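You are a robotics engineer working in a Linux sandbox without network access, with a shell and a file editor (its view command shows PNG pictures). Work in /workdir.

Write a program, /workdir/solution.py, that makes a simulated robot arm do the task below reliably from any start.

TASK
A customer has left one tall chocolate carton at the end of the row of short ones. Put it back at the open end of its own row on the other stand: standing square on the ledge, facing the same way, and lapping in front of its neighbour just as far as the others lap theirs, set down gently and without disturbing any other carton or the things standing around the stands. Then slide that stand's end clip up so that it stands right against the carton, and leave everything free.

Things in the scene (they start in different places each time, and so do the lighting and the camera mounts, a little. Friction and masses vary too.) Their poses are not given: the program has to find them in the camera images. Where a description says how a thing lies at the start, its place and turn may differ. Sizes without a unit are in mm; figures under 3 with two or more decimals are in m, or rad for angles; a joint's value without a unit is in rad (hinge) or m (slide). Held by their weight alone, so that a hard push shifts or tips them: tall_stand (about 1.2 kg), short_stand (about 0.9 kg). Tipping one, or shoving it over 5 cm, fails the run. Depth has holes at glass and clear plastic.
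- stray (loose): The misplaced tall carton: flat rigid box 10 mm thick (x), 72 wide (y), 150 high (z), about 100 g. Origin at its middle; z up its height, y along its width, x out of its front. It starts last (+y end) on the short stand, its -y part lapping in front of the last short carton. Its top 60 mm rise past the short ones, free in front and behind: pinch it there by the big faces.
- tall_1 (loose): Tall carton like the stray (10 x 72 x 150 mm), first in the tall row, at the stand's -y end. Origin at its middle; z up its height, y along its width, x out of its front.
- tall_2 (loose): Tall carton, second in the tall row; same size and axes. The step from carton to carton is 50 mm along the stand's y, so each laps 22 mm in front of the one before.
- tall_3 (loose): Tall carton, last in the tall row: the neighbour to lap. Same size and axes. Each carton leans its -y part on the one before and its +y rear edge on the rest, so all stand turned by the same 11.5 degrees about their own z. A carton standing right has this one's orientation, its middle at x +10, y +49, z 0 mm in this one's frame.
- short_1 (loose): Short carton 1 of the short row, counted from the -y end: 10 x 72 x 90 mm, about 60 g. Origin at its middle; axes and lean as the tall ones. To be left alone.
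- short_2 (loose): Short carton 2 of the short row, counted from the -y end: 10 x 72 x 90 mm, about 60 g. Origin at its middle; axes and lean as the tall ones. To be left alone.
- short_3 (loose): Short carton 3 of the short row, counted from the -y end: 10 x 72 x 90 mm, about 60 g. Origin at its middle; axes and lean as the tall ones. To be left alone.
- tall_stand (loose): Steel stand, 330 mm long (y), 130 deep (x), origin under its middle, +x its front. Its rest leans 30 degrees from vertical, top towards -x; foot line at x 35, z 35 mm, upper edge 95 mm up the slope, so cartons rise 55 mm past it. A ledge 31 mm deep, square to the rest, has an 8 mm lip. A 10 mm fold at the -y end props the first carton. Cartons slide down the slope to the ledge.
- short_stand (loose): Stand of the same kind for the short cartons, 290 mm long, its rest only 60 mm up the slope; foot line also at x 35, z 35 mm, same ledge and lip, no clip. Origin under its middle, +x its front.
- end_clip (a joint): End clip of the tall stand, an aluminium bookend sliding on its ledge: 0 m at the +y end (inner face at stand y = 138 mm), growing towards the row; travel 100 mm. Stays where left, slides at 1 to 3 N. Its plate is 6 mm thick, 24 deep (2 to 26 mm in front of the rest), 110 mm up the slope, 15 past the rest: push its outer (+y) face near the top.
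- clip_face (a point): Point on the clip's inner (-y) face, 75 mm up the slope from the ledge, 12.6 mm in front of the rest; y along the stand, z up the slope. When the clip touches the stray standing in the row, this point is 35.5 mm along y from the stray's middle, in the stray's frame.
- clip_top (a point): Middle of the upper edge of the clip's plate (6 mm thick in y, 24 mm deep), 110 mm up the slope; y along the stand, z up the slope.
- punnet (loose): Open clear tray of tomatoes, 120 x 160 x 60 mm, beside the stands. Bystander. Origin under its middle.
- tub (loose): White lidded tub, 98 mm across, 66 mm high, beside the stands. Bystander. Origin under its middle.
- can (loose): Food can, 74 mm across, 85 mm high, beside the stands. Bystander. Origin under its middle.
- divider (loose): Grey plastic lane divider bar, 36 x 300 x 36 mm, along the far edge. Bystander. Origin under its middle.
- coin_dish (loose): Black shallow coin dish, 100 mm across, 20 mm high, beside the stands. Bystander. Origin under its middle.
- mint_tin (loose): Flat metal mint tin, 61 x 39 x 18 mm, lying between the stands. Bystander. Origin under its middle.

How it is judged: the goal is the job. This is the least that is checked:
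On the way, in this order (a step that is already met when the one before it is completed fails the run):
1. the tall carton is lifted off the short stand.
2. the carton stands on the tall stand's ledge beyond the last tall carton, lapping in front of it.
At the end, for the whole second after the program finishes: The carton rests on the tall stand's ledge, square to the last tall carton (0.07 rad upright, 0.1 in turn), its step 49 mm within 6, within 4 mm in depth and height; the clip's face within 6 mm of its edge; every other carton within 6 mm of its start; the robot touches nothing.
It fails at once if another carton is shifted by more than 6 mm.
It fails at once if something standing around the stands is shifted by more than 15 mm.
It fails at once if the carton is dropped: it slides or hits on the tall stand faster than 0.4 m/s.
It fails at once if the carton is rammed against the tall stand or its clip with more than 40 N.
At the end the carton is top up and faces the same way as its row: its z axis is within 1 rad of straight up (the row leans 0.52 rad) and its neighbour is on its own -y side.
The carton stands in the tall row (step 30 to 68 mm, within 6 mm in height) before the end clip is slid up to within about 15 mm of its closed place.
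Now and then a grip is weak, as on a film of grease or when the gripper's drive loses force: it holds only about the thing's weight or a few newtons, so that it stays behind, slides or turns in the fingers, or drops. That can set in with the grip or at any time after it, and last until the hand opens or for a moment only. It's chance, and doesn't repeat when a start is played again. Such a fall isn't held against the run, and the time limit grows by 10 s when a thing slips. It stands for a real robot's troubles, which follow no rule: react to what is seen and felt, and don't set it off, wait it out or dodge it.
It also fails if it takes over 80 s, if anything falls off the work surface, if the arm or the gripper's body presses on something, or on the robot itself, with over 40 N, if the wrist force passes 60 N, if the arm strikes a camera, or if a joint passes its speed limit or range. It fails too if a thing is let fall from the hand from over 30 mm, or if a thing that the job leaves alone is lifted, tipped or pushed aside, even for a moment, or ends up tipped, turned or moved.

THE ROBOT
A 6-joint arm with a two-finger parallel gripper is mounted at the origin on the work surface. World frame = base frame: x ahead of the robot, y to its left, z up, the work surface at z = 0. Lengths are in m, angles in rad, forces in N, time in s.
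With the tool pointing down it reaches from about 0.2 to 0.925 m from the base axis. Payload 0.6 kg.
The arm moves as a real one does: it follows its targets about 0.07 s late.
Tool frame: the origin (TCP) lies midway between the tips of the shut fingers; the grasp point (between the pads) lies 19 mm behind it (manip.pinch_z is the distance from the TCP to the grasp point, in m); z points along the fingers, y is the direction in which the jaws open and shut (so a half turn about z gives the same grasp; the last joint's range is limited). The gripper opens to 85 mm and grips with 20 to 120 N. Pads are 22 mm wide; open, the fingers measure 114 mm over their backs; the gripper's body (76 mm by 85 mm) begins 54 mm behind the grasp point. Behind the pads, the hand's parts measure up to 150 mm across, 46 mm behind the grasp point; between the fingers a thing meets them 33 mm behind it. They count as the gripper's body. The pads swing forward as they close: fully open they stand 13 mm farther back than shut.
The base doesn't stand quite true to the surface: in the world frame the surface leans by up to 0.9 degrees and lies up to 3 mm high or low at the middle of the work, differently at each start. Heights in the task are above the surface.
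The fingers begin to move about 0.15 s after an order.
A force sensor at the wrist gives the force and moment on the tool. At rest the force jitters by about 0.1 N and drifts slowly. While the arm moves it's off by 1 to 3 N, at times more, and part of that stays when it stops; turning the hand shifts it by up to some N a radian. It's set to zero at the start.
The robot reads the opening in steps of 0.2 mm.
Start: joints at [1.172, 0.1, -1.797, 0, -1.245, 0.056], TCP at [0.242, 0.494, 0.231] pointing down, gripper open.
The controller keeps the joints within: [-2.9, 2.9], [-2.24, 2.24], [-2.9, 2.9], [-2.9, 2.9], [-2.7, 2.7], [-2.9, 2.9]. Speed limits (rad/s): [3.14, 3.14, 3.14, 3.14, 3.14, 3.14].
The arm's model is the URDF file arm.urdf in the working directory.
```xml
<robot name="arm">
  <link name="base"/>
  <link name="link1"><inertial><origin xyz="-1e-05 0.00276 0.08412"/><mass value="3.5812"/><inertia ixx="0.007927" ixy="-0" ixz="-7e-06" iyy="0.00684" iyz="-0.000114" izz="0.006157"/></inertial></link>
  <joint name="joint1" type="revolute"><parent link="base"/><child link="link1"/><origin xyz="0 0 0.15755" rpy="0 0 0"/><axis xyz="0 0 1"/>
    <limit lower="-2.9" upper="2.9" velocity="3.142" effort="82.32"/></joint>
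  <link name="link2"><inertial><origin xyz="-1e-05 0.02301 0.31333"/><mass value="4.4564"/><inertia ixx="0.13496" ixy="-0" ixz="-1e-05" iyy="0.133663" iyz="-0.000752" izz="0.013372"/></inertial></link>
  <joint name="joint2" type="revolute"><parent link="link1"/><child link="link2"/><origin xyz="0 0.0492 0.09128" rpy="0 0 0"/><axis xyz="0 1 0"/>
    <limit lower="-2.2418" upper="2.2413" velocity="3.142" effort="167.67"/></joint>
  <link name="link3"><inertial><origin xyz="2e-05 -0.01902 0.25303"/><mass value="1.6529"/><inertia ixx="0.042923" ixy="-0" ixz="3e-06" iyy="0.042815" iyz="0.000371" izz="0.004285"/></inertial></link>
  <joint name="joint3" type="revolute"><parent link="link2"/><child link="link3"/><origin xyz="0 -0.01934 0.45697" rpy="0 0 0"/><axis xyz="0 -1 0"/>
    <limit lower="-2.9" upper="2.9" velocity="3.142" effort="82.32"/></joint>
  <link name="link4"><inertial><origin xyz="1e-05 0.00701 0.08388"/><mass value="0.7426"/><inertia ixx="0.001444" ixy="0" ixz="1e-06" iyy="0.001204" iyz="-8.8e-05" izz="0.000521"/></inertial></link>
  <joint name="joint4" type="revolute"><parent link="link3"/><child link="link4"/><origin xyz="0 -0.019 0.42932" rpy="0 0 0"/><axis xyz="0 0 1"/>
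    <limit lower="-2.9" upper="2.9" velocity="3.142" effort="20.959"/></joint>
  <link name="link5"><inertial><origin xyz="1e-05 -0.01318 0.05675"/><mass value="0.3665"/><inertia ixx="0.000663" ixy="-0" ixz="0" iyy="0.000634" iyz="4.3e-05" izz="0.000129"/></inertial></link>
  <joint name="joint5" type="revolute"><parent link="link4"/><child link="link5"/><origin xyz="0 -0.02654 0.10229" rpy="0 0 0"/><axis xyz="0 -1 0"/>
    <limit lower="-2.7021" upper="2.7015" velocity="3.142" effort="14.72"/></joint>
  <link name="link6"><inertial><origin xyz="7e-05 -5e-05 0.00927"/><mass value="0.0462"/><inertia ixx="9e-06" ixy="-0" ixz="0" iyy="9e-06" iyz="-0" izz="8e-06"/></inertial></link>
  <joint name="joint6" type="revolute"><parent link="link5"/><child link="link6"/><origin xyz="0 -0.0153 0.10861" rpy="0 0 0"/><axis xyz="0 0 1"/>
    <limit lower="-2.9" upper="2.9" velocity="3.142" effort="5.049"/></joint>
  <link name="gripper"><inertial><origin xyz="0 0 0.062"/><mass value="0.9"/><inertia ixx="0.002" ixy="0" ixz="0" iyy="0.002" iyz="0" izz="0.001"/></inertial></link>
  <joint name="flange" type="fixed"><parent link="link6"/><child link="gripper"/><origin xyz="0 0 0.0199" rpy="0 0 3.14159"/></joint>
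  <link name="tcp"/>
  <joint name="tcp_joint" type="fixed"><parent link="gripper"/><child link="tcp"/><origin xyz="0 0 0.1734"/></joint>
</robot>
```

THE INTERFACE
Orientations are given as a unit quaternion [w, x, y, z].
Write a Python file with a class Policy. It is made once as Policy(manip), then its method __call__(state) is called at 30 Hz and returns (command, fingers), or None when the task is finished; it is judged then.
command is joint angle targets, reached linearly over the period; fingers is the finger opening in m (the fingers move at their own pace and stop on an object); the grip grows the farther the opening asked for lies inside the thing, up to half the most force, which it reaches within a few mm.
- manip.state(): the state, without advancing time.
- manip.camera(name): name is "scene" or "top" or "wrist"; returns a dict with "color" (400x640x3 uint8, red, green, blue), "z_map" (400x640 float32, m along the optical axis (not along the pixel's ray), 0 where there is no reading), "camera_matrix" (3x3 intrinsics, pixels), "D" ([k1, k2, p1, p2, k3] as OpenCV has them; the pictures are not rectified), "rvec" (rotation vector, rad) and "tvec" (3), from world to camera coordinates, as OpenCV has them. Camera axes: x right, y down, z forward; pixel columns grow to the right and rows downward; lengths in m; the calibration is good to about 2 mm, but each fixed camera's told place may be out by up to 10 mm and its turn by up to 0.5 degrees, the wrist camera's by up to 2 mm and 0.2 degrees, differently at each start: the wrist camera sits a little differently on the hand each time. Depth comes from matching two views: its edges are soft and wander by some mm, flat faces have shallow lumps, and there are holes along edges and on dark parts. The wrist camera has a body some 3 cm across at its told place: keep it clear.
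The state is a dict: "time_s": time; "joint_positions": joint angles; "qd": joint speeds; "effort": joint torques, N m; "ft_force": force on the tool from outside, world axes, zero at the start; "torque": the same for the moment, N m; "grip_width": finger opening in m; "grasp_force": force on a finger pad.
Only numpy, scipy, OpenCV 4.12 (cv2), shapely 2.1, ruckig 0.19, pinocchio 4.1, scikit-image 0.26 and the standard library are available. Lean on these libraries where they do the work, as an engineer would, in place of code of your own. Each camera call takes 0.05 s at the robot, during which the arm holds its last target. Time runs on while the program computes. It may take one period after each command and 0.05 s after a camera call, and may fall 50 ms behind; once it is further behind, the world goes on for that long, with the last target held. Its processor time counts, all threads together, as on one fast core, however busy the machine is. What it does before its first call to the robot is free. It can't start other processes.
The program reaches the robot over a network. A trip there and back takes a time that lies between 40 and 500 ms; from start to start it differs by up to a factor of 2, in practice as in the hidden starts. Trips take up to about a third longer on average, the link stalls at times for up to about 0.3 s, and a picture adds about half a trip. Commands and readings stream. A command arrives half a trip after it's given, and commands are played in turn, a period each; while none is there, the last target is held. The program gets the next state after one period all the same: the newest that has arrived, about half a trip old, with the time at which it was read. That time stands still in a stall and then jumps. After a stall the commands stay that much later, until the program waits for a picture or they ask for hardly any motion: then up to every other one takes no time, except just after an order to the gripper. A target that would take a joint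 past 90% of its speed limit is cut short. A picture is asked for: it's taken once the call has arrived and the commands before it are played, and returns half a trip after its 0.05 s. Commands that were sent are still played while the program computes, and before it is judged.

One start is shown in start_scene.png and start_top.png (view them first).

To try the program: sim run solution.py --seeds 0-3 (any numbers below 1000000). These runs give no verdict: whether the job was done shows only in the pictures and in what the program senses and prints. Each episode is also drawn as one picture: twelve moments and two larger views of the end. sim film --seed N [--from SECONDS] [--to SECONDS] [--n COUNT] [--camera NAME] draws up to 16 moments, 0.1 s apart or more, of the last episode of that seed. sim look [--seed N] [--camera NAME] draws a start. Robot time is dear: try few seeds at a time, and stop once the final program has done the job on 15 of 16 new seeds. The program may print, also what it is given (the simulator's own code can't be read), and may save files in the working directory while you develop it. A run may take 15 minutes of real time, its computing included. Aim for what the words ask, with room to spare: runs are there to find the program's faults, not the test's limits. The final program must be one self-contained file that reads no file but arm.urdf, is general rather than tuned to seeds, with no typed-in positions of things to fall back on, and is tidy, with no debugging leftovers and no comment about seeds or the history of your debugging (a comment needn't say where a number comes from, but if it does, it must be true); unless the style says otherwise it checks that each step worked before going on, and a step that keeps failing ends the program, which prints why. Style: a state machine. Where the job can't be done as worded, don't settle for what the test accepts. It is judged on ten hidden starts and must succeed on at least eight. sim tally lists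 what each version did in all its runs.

View /workdir/start_scene.png

View /workdir/start_top.png

```bash
cd /workdir; ls -la; sim --help; sim run --help; sim look --help; sim film --help; nproc; python3 -V; python3 -c "import matplotlib; print(matplotlib.__version__)"
```

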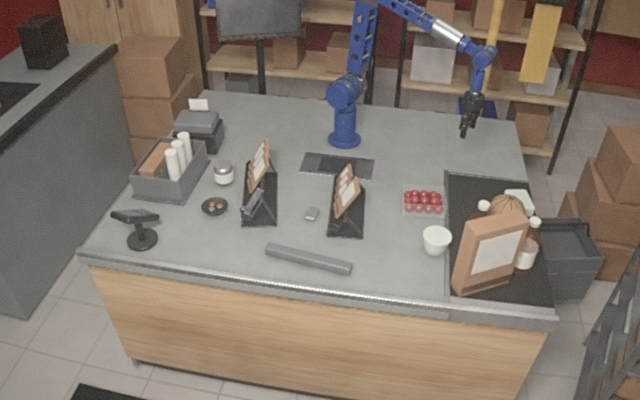

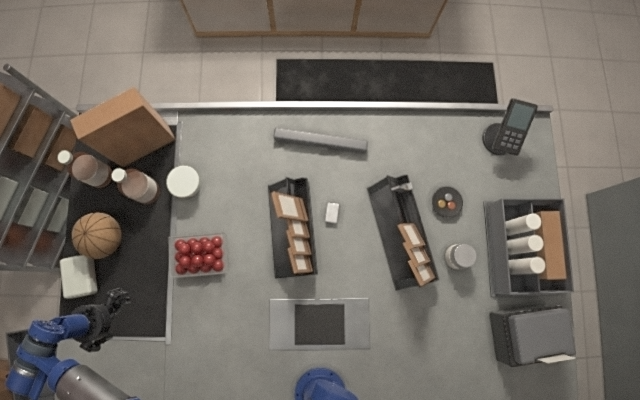

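```text
total 712
drwxr-xr-x  3 agent agent   4096 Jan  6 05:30 .
drwxr-xr-x 23 root  root    4096 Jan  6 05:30 ..
-rw-r--r--  1 agent agent   3026 Jan  1  1970 arm.urdf
drwxr-xr-x  2 agent agent   4096 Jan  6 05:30 pics
-rw-r--r--  1 agent agent 362697 Jan  1  1970 start_scene.png
-rw-r--r--  1 agent agent 346681 Jan  1  1970 start_top.png
usage: sim [-h] {run,look,film,tally} ...

positional arguments:
  {run,look,film,tally}

options:
  -h, --help            show this help message and exit
usage: sim run [-h] [--seeds SEEDS] [--film] program

positional arguments:
  program

options:
  -h, --help     show this help message and exit
  --seeds SEEDS
  --film
usage: sim look [-h] [--seed SEED] [--camera CAMERA]

options:
  -h, --help       show this help message and exit
  --seed SEED
  --camera CAMERA
usage: sim film [-h] [--seed SEED] [--from START] [--to STOP] [--n N]
                [--camera CAMERA]

options:
  -h, --help       show this help message and exit
  --seed SEED
  --from START
  --to STOP
  --n N
  --camera CAMERA
4
Python 3.13.15
Traceback (most recent call last):
  File "<string>", line 1, in <module>
    import matplotlib; print(matplotlib.__version__)
    ^^^^^^^^^^^^^^^^^
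ModuleNotFoundError: No module named 'matplotlib'
```

```bash
cd /workdir; for s in 0 1 2 3 4 5; do sim look --seed $s --camera top; done; sim look --seed 0 --camera wrist; sim look --seed 0; ls pics; sim tally
```

```text
picture: /workdir/pics/look_1.png
picture: /workdir/pics/look_2.png
picture: /workdir/pics/look_3.png
picture: /workdir/pics/look_4.png
picture: /workdir/pics/look_5.png
picture: /workdir/pics/look_6.png
picture: /workdir/pics/look_7.png
picture: /workdir/pics/look_8.png
look_1.png
look_2.png
look_3.png
look_4.png
look_5.png
look_6.png
look_7.png
look_8.png
no runs yet
```

```bash
cd /workdir; python3 -c "
import cv2,numpy as np
I=[cv2.imread(f'pics/look_{i}.png') for i in range(1,9)]
print([i.shape for i in I])
cv2.imwrite('m.png',np.vstack([np.hstack(I[i:i+2]) for i in (0,2,4,6)]))"
```

View /workdir/m.png

```text
[(400, 640, 3), (400, 640, 3), (400, 640, 3), (400, 640, 3), (400, 640, 3), (400, 640, 3), (400, 640, 3), (400, 640, 3)]
```

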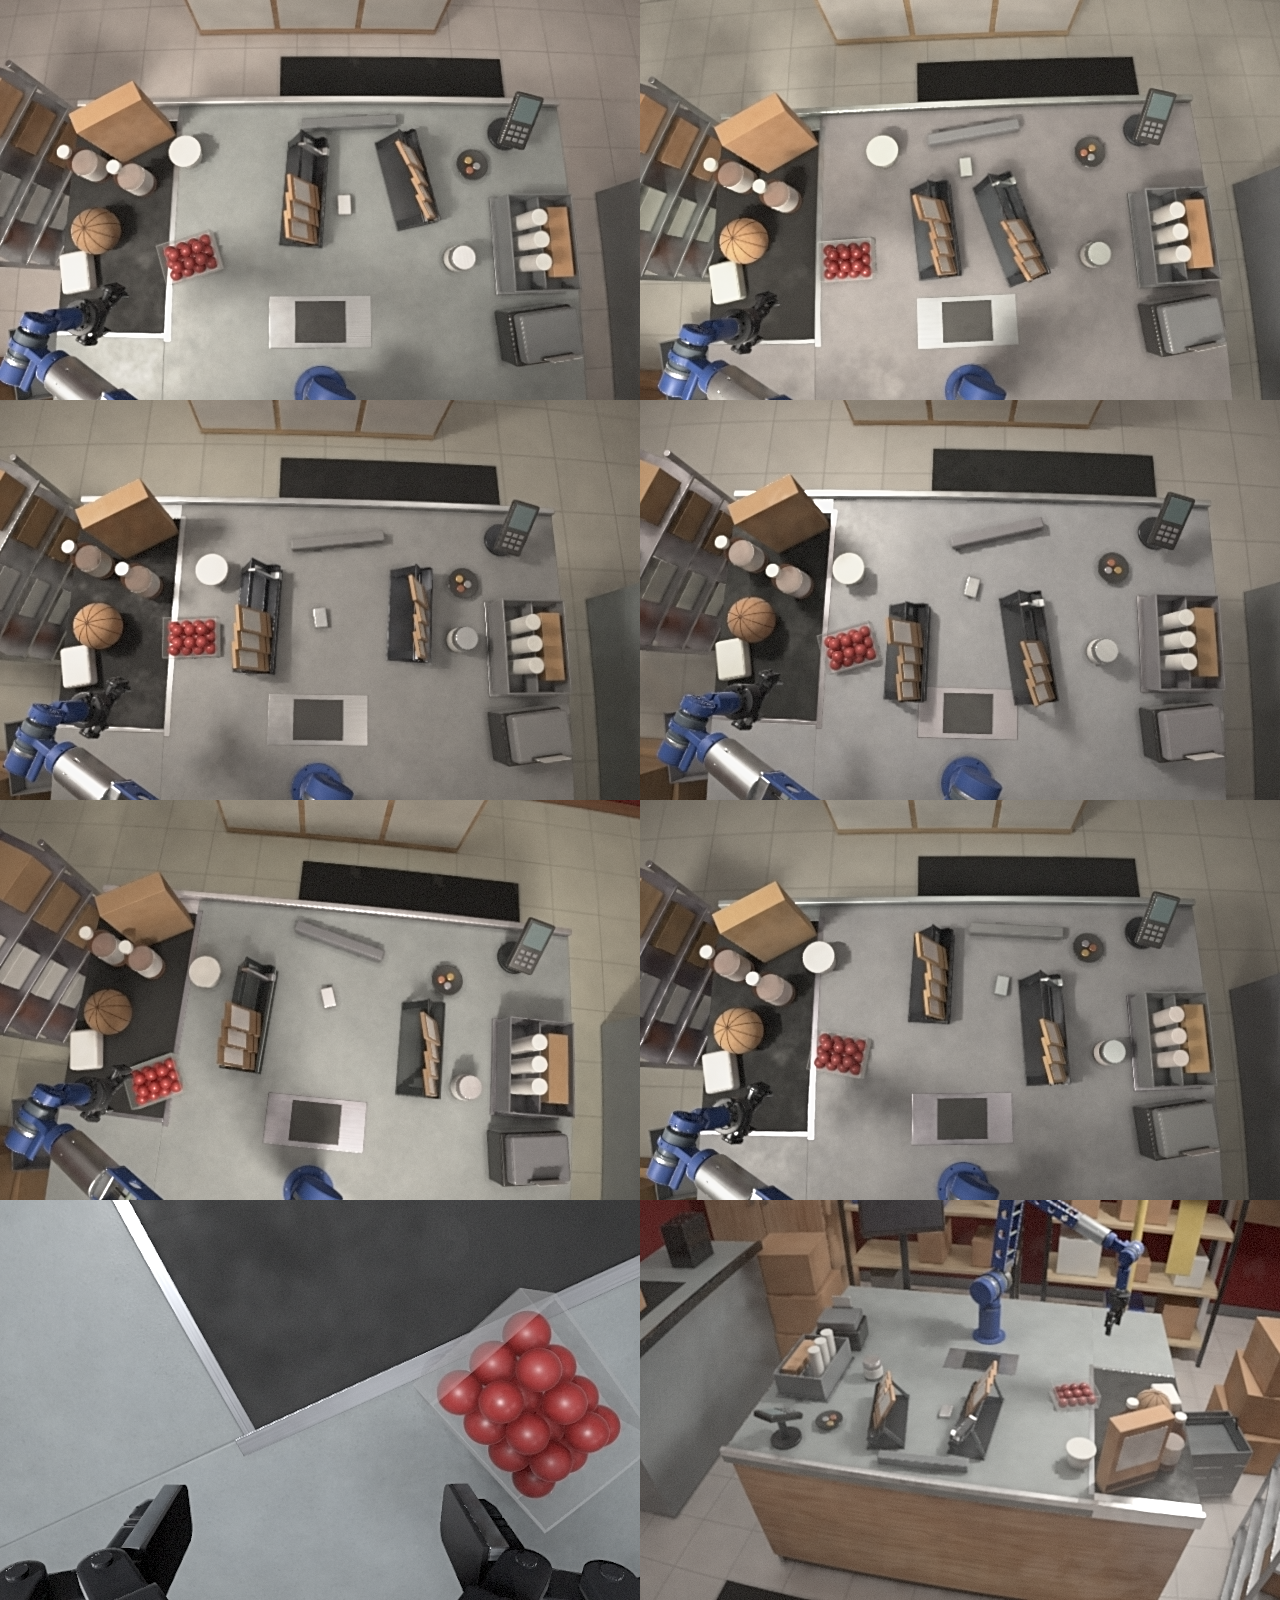

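```bash
cd /workdir; mkdir -p dev data; cat > dev/grab.py <<'E'
import pickle,time,numpy as np
class Policy:
    def __init__(s,m): s.m=m; s.n=0
    def __call__(s,st):
        if s.n==0:
            print(st, s.m.pinch_z, [a for a in dir(s.m) if a[0]!='_'])
            d={'st':st}
            for c in ('top','scene','wrist'):
                d[c]=s.m.camera(c); print(c,s.m.state()['time_s'])
            pickle.dump(d,open('/workdir/data/g_%d.pkl'%(time.time()*1000),'wb'))
        s.n+=1
        if s.n>2: return None
        return st['joint_positions'],0.085
E
sim run dev/grab.py --seeds 0-3; ls data; cat arm.urdf | head -5
```

```text
seed 0: ran (2.82 s)
  peaks (forces smoothed over 0.04 s; joint_speed as a share of its limit): {'wrist_N': 0.03, 'joint_speed': 0.0}
  printed:
    {'time_s': 0.0, 'joint_positions': array([ 1.17239898e+00,  9.98095238e-02, -1.79711306e+00,  6.48013410e-05,
           -1.24474024e+00,  5.63920160e-02]), 'qd': array([ 6.12825180e-04, -3.41387198e-04, -1.20428316e-03, -5.67527915e-04,
            1.35088049e-04,  3.89361239e-06]), 'effort': array([-1.77344207e-02, -1.91898430e+01,  1.47734267e+01, -4.77770509e-01,
            4.09755131e-04,  1.08783743e-02]), 'ft_force': array([0., 0., 0.]), 'torque': array([-3.26394619e-05, -4.59247656e-04,  2.77803683e-04]), 'grasp_force': 0.0, 'grip_width': 0.085312} 0.0187 ['Unreachable', 'camera', 'pinch_z', 'state']
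    top 0.2667
    scene 0.7167
    wrist 1.2
seed 1: ran (2.83 s)
  peaks (forces smoothed over 0.04 s; joint_speed as a share of its limit): {'wrist_N': 0.02, 'joint_speed': 0.0}
  printed:
    {'time_s': 0.0, 'joint_positions': array([ 1.17241121e+00,  9.98137891e-02, -1.79711809e+00,  6.60960869e-05,
           -1.24474915e+00,  5.64017259e-02]), 'qd': array([-0.00025323,  0.00010154, -0.0012931 ,  0.00011712,  0.00222784,
            0.00038525]), 'effort': array([ -0.18292534, -18.91023994,  14.8735718 ,  -0.48997704,
             0.05562223,   0.02528243]), 'ft_force': array([0., 0., 0.]), 'torque': array([0.00532294, 0.00354842, 0.00200574]), 'grasp_force': 0.0, 'grip_width': 0.085312} 0.0187 ['Unreachable', 'camera', 'pinch_z', 'state']
    top 0.3
    scene 0.6667
    wrist 1.1833
seed 2: ran (3.26 s)
  peaks (forces smoothed over 0.04 s; joint_speed as a share of its limit): {'wrist_N': 0.03, 'joint_speed': 0.0}
  printed:
    {'time_s': 0.0, 'joint_positions': array([ 1.17240567e+00,  9.98134938e-02, -1.79711594e+00,  6.30169842e-05,
           -1.24474094e+00,  5.64046915e-02]), 'qd': array([-0.00032656, -0.00058112,  0.00081262,  0.00048606,  0.00077997,
           -0.00101381]), 'effort': array([ 2.37134165e-02, -1.93210920e+01,  1.47519731e+01, -4.74075557e-01,
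           -2.94162665e-03, -1.95336257e-02]), 'ft_force': array([0., 0., 0.]), 'torque': array([-8.17131909e-05,  7.73307103e-04,  5.83145823e-04]), 'grasp_force': 0.0, 'grip_width': 0.085312} 0.0187 ['Unreachable', 'camera', 'pinch_z', 'state']
    top 0.35
    scene 0.95
    wrist 1.4833
seed 3: ran (3.08 s)
  peaks (forces smoothed over 0.04 s; joint_speed as a share of its limit): {'wrist_N': 0.08, 'joint_speed': 0.0}
  printed:
    {'time_s': 0.0, 'joint_positions': array([ 1.17239029e+00,  9.98135711e-02, -1.79842455e+00,  5.39488027e-05,
           -1.24472858e+00,  5.63999607e-02]), 'qd': array([-2.13936371e-04,  5.03159070e-04, -4.12170442e-06,  5.71973580e-04,
            6.03614341e-04, -8.65792977e-04]), 'effort': array([ 2.29646612e-01, -1.93308033e+01,  1.39189279e+01, -4.17809108e-01,
            7.79049832e-03, -3.86594833e-03]), 'ft_force': array([0., 0., 0.]), 'torque': array([-0.00419046,  0.00065634,  0.00319449]), 'grasp_force': 0.0, 'grip_width': 0.085312} 0.0187 ['Unreachable', 'camera', 'pinch_z', 'state']
    top 0.3667
    scene 0.8333
    wrist 1.4083
seed 0 drawn, picture: /workdir/pics/film_4_0.png
seed 1 drawn, picture: /workdir/pics/film_4_1.png
seed 2 drawn, picture: /workdir/pics/film_4_2.png
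seed 3 drawn, picture: /workdir/pics/film_4_3.png
4 run
g_1799213479661.pkl
g_1799213479699.pkl
g_1799213479729.pkl
g_1799213479745.pkl
<robot name="arm">
  <link name="base"/>
  <link name="link1"><inertial><origin xyz="-1e-05 0.00276 0.08412"/><mass value="3.5812"/><inertia ixx="0.007927" ixy="-0" ixz="-7e-06" iyy="0.00684" iyz="-0.000114" izz="0.006157"/></inertial></link>
  <joint name="joint1" type="revolute"><parent link="base"/><child link="link1"/><origin xyz="0 0 0.15755" rpy="0 0 0"/><axis xyz="0 0 1"/>
    <limit lower="-2.9" upper="2.9" velocity="3.142" effort="82.32"/></joint>
```

```bash
cd /workdir; cat > dev/a.py <<'E'
import pickle,glob,numpy as np,cv2,pinocchio as pin
np.set_printoptions(precision=4,suppress=True)
m=pin.buildModelFromUrdf('arm.urdf');D=m.createData();f=m.getFrameId('tcp')
rows=[]
for p in sorted(glob.glob('data/g_*')):
    d=pickle.load(open(p,'rb'))
    pin.framesForwardKinematics(m,D,d['st']['joint_positions']);T=D.oMf[f].homogeneous
    for c in ('top','scene','wrist'):
        k=d[c];R=cv2.Rodrigues(np.array(k['rvec']))[0];C=np.eye(4);C[:3,:3]=R;C[:3,3]=k['tvec'];C=np.linalg.inv(C)
        if c=='wrist': print(np.linalg.inv(T)@C)
        print(c,C[:3,3],k['camera_matrix'].ravel(),k['D'])
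    k=d['top'];z=k['z_map']
    R=cv2.Rodrigues(np.array(k['rvec']))[0]
    uv=np.stack(np.meshgrid(np.arange(640),np.arange(400)),-1).reshape(-1,1,2).astype(float)
    r=cv2.undistortPoints(uv,k['camera_matrix'],np.array(k['D'])).reshape(400,640,2)
    P=(np.dstack([r*z[...,None],z])-k['tvec'])@R
    h=cv2.applyColorMap(np.clip((P[...,2]+.02)/.22*255,0,255).astype(np.uint8),cv2.COLORMAP_TURBO);h[z==0]=0
    rows.append(cv2.resize(np.hstack([k['color'][100:320,200:500,::-1],h[100:320,200:500]]),None,fx=2,fy=2,interpolation=cv2.INTER_NEAREST))
print(T)
cv2.imwrite('m.png',np.vstack(rows))
E
python3 dev/a.py
```

View /workdir/m.png

```text
top [0.3277 0.0013 1.2297] [405.0584   0.     317.2216   0.     405.0584 201.94     0.       0.
   1.    ] [-0.0888  0.      0.      0.      0.    ]
scene [1.9028 0.246  1.2469] [510.6405   0.     332.959    0.     510.6405 194.4484   0.       0.
   1.    ] [-0.1595  0.      0.      0.      0.    ]
[[-0.002  -0.9521 -0.3057  0.0781]
 [ 1.     -0.002  -0.0004  0.003 ]
 [-0.0003 -0.3057  0.9521 -0.1428]
 [ 0.      0.      0.      1.    ]]
wrist [0.2786 0.563  0.3741] [437.4325   0.     321.1234   0.     437.4325 201.172    0.       0.
   1.    ] [-0.0949  0.      0.      0.      0.    ]
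top [0.3137 0.0167 1.2493] [405.0584   0.     317.2216   0.     405.0584 201.94     0.       0.
   1.    ] [-0.0888  0.      0.      0.      0.    ]
scene [1.9026 0.2459 1.2452] [510.6405   0.     332.959    0.     510.6405 194.4484   0.       0.
   1.    ] [-0.1595  0.      0.      0.      0.    ]
[[-0.002  -0.9521 -0.3057  0.0781]
 [ 1.     -0.002  -0.0004  0.003 ]
 [-0.0003 -0.3057  0.9521 -0.1428]
 [ 0.      0.      0.      1.    ]]
wrist [0.2784 0.5626 0.3733] [437.4325   0.     321.1234   0.     437.4325 201.172    0.       0.
   1.    ] [-0.0949  0.      0.      0.      0.    ]
top [0.3165 0.0256 1.2537] [405.0584   0.     317.2216   0.     405.0584 201.94     0.       0.
   1.    ] [-0.0888  0.      0.      0.      0.    ]
scene [1.9172 0.253  1.23  ] [510.6405   0.     332.959    0.     510.6405 194.4484   0.       0.
   1.    ] [-0.1595  0.      0.      0.      0.    ]
[[-0.002  -0.9521 -0.3057  0.0781]
 [ 1.     -0.002  -0.0004  0.003 ]
 [-0.0003 -0.3057  0.9521 -0.1428]
 [ 0.      0.      0.      1.    ]]
wrist [0.2786 0.563  0.3741] [437.4325   0.     321.1234   0.     437.4325 201.172    0.       0.
   1.    ] [-0.0949  0.      0.      0.      0.    ]
top [0.3204 0.0246 1.2476] [405.0584   0.     317.2216   0.     405.0584 201.94     0.       0.
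   1.    ] [-0.0888  0.      0.      0.      0.    ]
scene [1.9217 0.2371 1.183 ] [510.6405   0.     332.959    0.     510.6405 194.4484   0.       0.
   1.    ] [-0.1595  0.      0.      0.      0.    ]
[[-0.002  -0.9521 -0.3057  0.0781]
 [ 1.     -0.002  -0.0004  0.003 ]
 [-0.0003 -0.3057  0.9521 -0.1428]
 [ 0.      0.      0.      1.    ]]
wrist [0.2786 0.563  0.3741] [437.4325   0.     321.1234   0.     437.4325 201.172    0.       0.
   1.    ] [-0.0949  0.      0.      0.      0.    ]
[[ 0.4393  0.8983 -0.0001  0.2415]
 [ 0.8983 -0.4393 -0.0001  0.4941]
 [-0.0001 -0.0001 -1.      0.2313]
 [ 0.      0.      0.      1.    ]]
```

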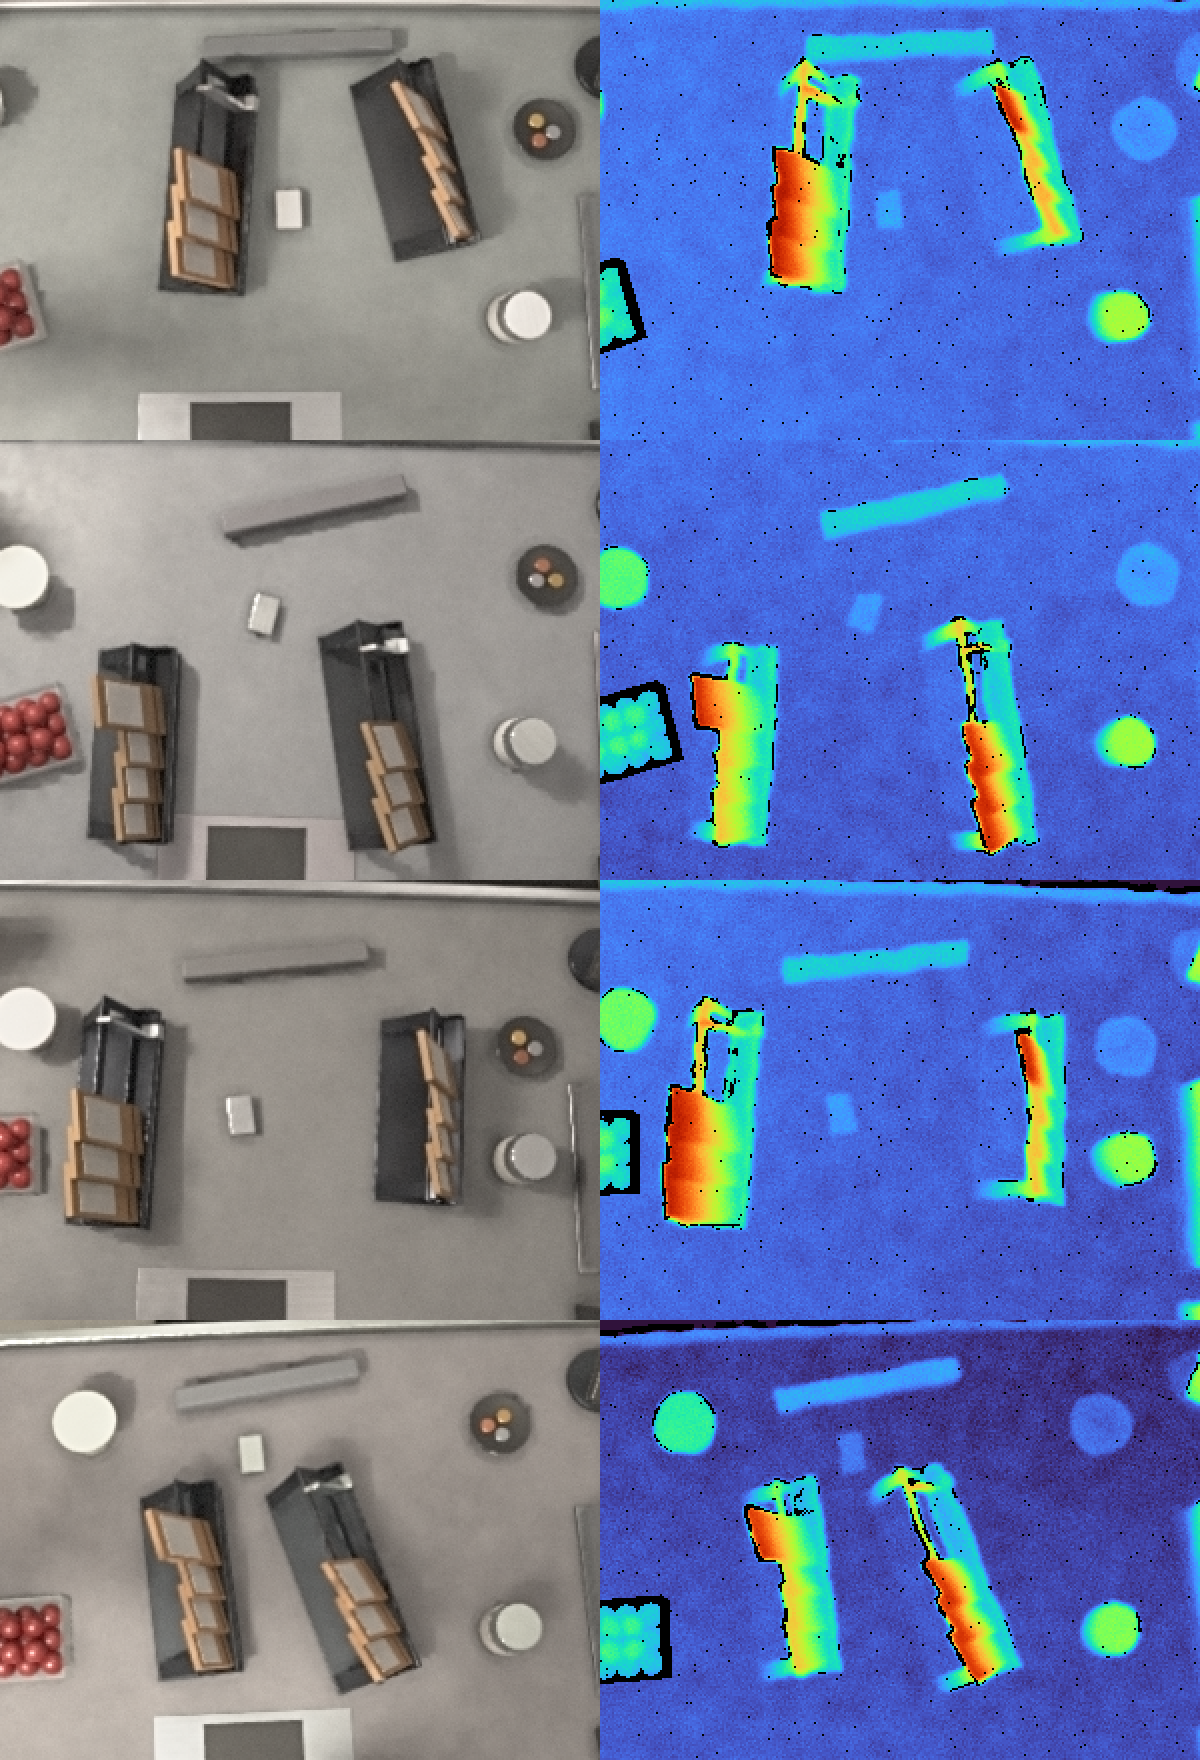

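```bash
cd /workdir; cat > dev/base.py <<'E'
import numpy as np, cv2, pinocchio as pin
from scipy.spatial import cKDTree
from scipy.spatial.transform import Rotation
DT=1/30
TALL=np.array([.010,.072,.150]); SHORT=np.array([.010,.072,.090])
LEAN=np.radians(30); TURN=np.radians(11.5); STEP=.05
def pose(p=(0,0,0),r=(0,0,0)):
    T=np.eye(4);T[:3,:3]=Rotation.from_rotvec(r).as_matrix();T[:3,3]=p;return T
inv=np.linalg.inv
def apply(T,P): return np.asarray(P)@T[:3,:3].T+T[:3,3]
SLOPE=pose((.035,0,.035),(0,-LEAN,0))
SEAT=.005*np.cos(TURN)+.036*np.sin(TURN)
def seated(y,size): return pose((SEAT,y,size[2]/2),(0,0,TURN))
class View:
    def __init__(s,k):
        s.color=k['color'];s.z=k['z_map'];s.K=np.array(k['camera_matrix']);s.D=np.array(k['D'],float)
        s.T=inv(pose(k['tvec'],np.ravel(k['rvec'])))
        uv=np.stack(np.meshgrid(np.arange(640),np.arange(400)),-1).reshape(-1,1,2).astype(np.float32)
        r=cv2.undistortPoints(uv,s.K,s.D).reshape(400,640,2)
        s.rays=np.dstack([r,np.ones((400,640))])
        s.P=apply(s.T,s.rays*s.z[...,None])
    def project(s,P):
        c=apply(inv(s.T),P);x=c[...,:2]/c[...,2:]
        r2=(x**2).sum(-1,keepdims=True)
        return x*(1+s.D[0]*r2)*s.K[[0,1],[0,1]]+s.K[:2,2]
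def orange(c):
    h=cv2.cvtColor(c,cv2.COLOR_RGB2HSV)
    return (h[...,0]>=6)&(h[...,0]<=22)&(h[...,1]>80)&(h[...,2]>45)
def table(v):
    P=v.P[::3,::3][v.z[::3,::3]>0];P=P[(np.hypot(P[:,0],P[:,1])<.8)&(np.abs(P[:,2])<.04)]
    A=np.c_[P[:,:2],np.ones(len(P))];c=np.array([0,0,np.median(P[:,2])])
    for tol in (.02,.01,.006,.004):
        k=np.abs(A@c-P[:,2])<tol;c=np.linalg.lstsq(A[k],P[k,2],rcond=None)[0]
    return c
ROWS={'tall':[(seated((i-2)*STEP,TALL),TALL) for i in range(3)],
      'short':[(seated((i-3)*STEP,SHORT),SHORT) for i in range(3)]+[(seated(0,TALL),TALL)]}
def rowpts(row):
    out=[]
    for T,s in row:
        y,z=np.meshgrid(np.arange(-.033,.036,.006),np.arange(s[2]/2,-s[2]/2+.02,-.006))
        out.append(apply(SLOPE@T,np.c_[np.full(y.size,.005),y.ravel(),z.ravel()]))
    return np.vstack(out)
def find_rows(v):
    c=table(v);P=v.P.copy();P[...,2]-=P[...,:2]@c[:2]+c[2]
    high=(v.z>0)&(P[...,2]>.06)&(P[...,2]<.22)&(np.hypot(P[...,0],P[...,1])<.95)
    org=orange(v.color)
    n,lab,st,_=cv2.connectedComponentsWithStats((high&(cv2.morphologyEx((org&high).astype(np.uint8),cv2.MORPH_CLOSE,np.ones((13,13)))>0)).astype(np.uint8))
    res=[]
    for i in range(1,n):
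        if not 120<st[i,4]<4000: continue
        Q=P[lab==i];tree=cKDTree(Q)
        ax=np.linalg.svd(Q[:,:2]-Q[:,:2].mean(0),full_matrices=False)[2][0]
        for name,row in ROWS.items():
            M=rowpts(row);mt=cKDTree(M)
            for flip in (0,np.pi):
                T=pose(r=(0,0,np.arctan2(ax[1],ax[0])-np.pi/2+flip));T[:2,3]=(Q.mean(0)-apply(T,M).mean(0))[:2]
                for it in range(12):
                    W=apply(T,M);d1,i1=tree.query(W);d2,i2=mt.query(apply(inv(T),Q))
                    a=np.vstack([W,W[i2]])[:,:2];b=np.vstack([Q[i1],Q])[:,:2]
                    a0,b0=a-a.mean(0),b-b.mean(0)
                    th=np.arctan2((a0[:,0]*b0[:,1]-a0[:,1]*b0[:,0]).sum(),(a0*b0).sum())
                    S=pose(r=(0,0,th));S[:2,3]=b.mean(0)-S[:2,:2]@a.mean(0);T=S@T
                res.append((np.sqrt((d1**2).mean()+(d2**2).mean()),name,i,T))
    res.sort(key=lambda r:r[0])
    return res
class Arm:
    def __init__(s):
        s.m=pin.buildModelFromUrdf('arm.urdf');s.d=s.m.createData();s.f=s.m.getFrameId('tcp')
    def fk(s,q):
        pin.framesForwardKinematics(s.m,s.d,np.asarray(q));return s.d.oMf[s.f].homogeneous.copy()
    def ik(s,T,q):
        q=np.array(q)
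        for i in range(100):
            e=pin.log6(pin.SE3(inv(s.fk(q))@T)).vector
            if np.abs(e).max()<1e-6: return q
            J=pin.computeFrameJacobian(s.m,s.d,q,s.f)
            dq=J.T@np.linalg.solve(J@J.T+1e-5*np.eye(6),e);q+=dq*min(1,.3/np.abs(dq).max())
        raise RuntimeError('ik')
E
cat > dev/b.py <<'E'
import sys;sys.path.insert(0,'dev')
from base import *
import pickle,glob,time
np.set_printoptions(precision=3,suppress=True)
for p in sorted(glob.glob('data/g_*')):
    v=View(pickle.load(open(p,'rb'))['top']);t=time.time();r=find_rows(v);print(time.time()-t)
    for e,n,i,T in r[:6]: print(round(e*1e3,1),n,i,T[:2,3],np.degrees(np.arctan2(T[1,0],T[0,0])).round(1))
E
python3 dev/b.py
```

```text
0.4914228916168213
9.6 tall 3 [0.559 0.049] -96.0
13.6 short 2 [ 0.654 -0.255] -79.3
22.7 tall 2 [ 0.646 -0.261] -80.7
24.9 short 3 [0.563 0.053] -98.0
27.9 short 4 [ 0.482 -0.67 ] -91.4
29.4 tall 1 [0.766 0.492] -153.9
0.47406649589538574
7.1 tall 6 [ 0.378 -0.182] -80.9
11.1 short 5 [0.409 0.182] -92.2
22.0 tall 5 [0.397 0.179] -94.3
24.1 short 6 [ 0.378 -0.18 ] -84.4
26.6 short 4 [ 0.48  -0.675] -89.7
29.4 tall 1 [0.757 0.487] -151.9
0.44652748107910156
12.7 tall 4 [0.475 0.194] -94.5
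13.4 short 2 [ 0.558 -0.278] -95.4
22.7 tall 2 [ 0.549 -0.283] -97.3
27.5 short 4 [0.477 0.198] -94.6
27.8 short 5 [ 0.487 -0.671] -90.0
29.9 tall 5 [ 0.477 -0.672] -95.4
0.47107410430908203
7.7 tall 5 [ 0.441 -0.137] -75.6
9.0 short 2 [0.508 0.106] -86.2
22.2 tall 2 [0.495 0.101] -88.7
23.4 short 5 [ 0.443 -0.133] -77.5
27.5 short 3 [ 0.477 -0.657] -90.7
29.8 tall 3 [ 0.466 -0.657] -95.1
```

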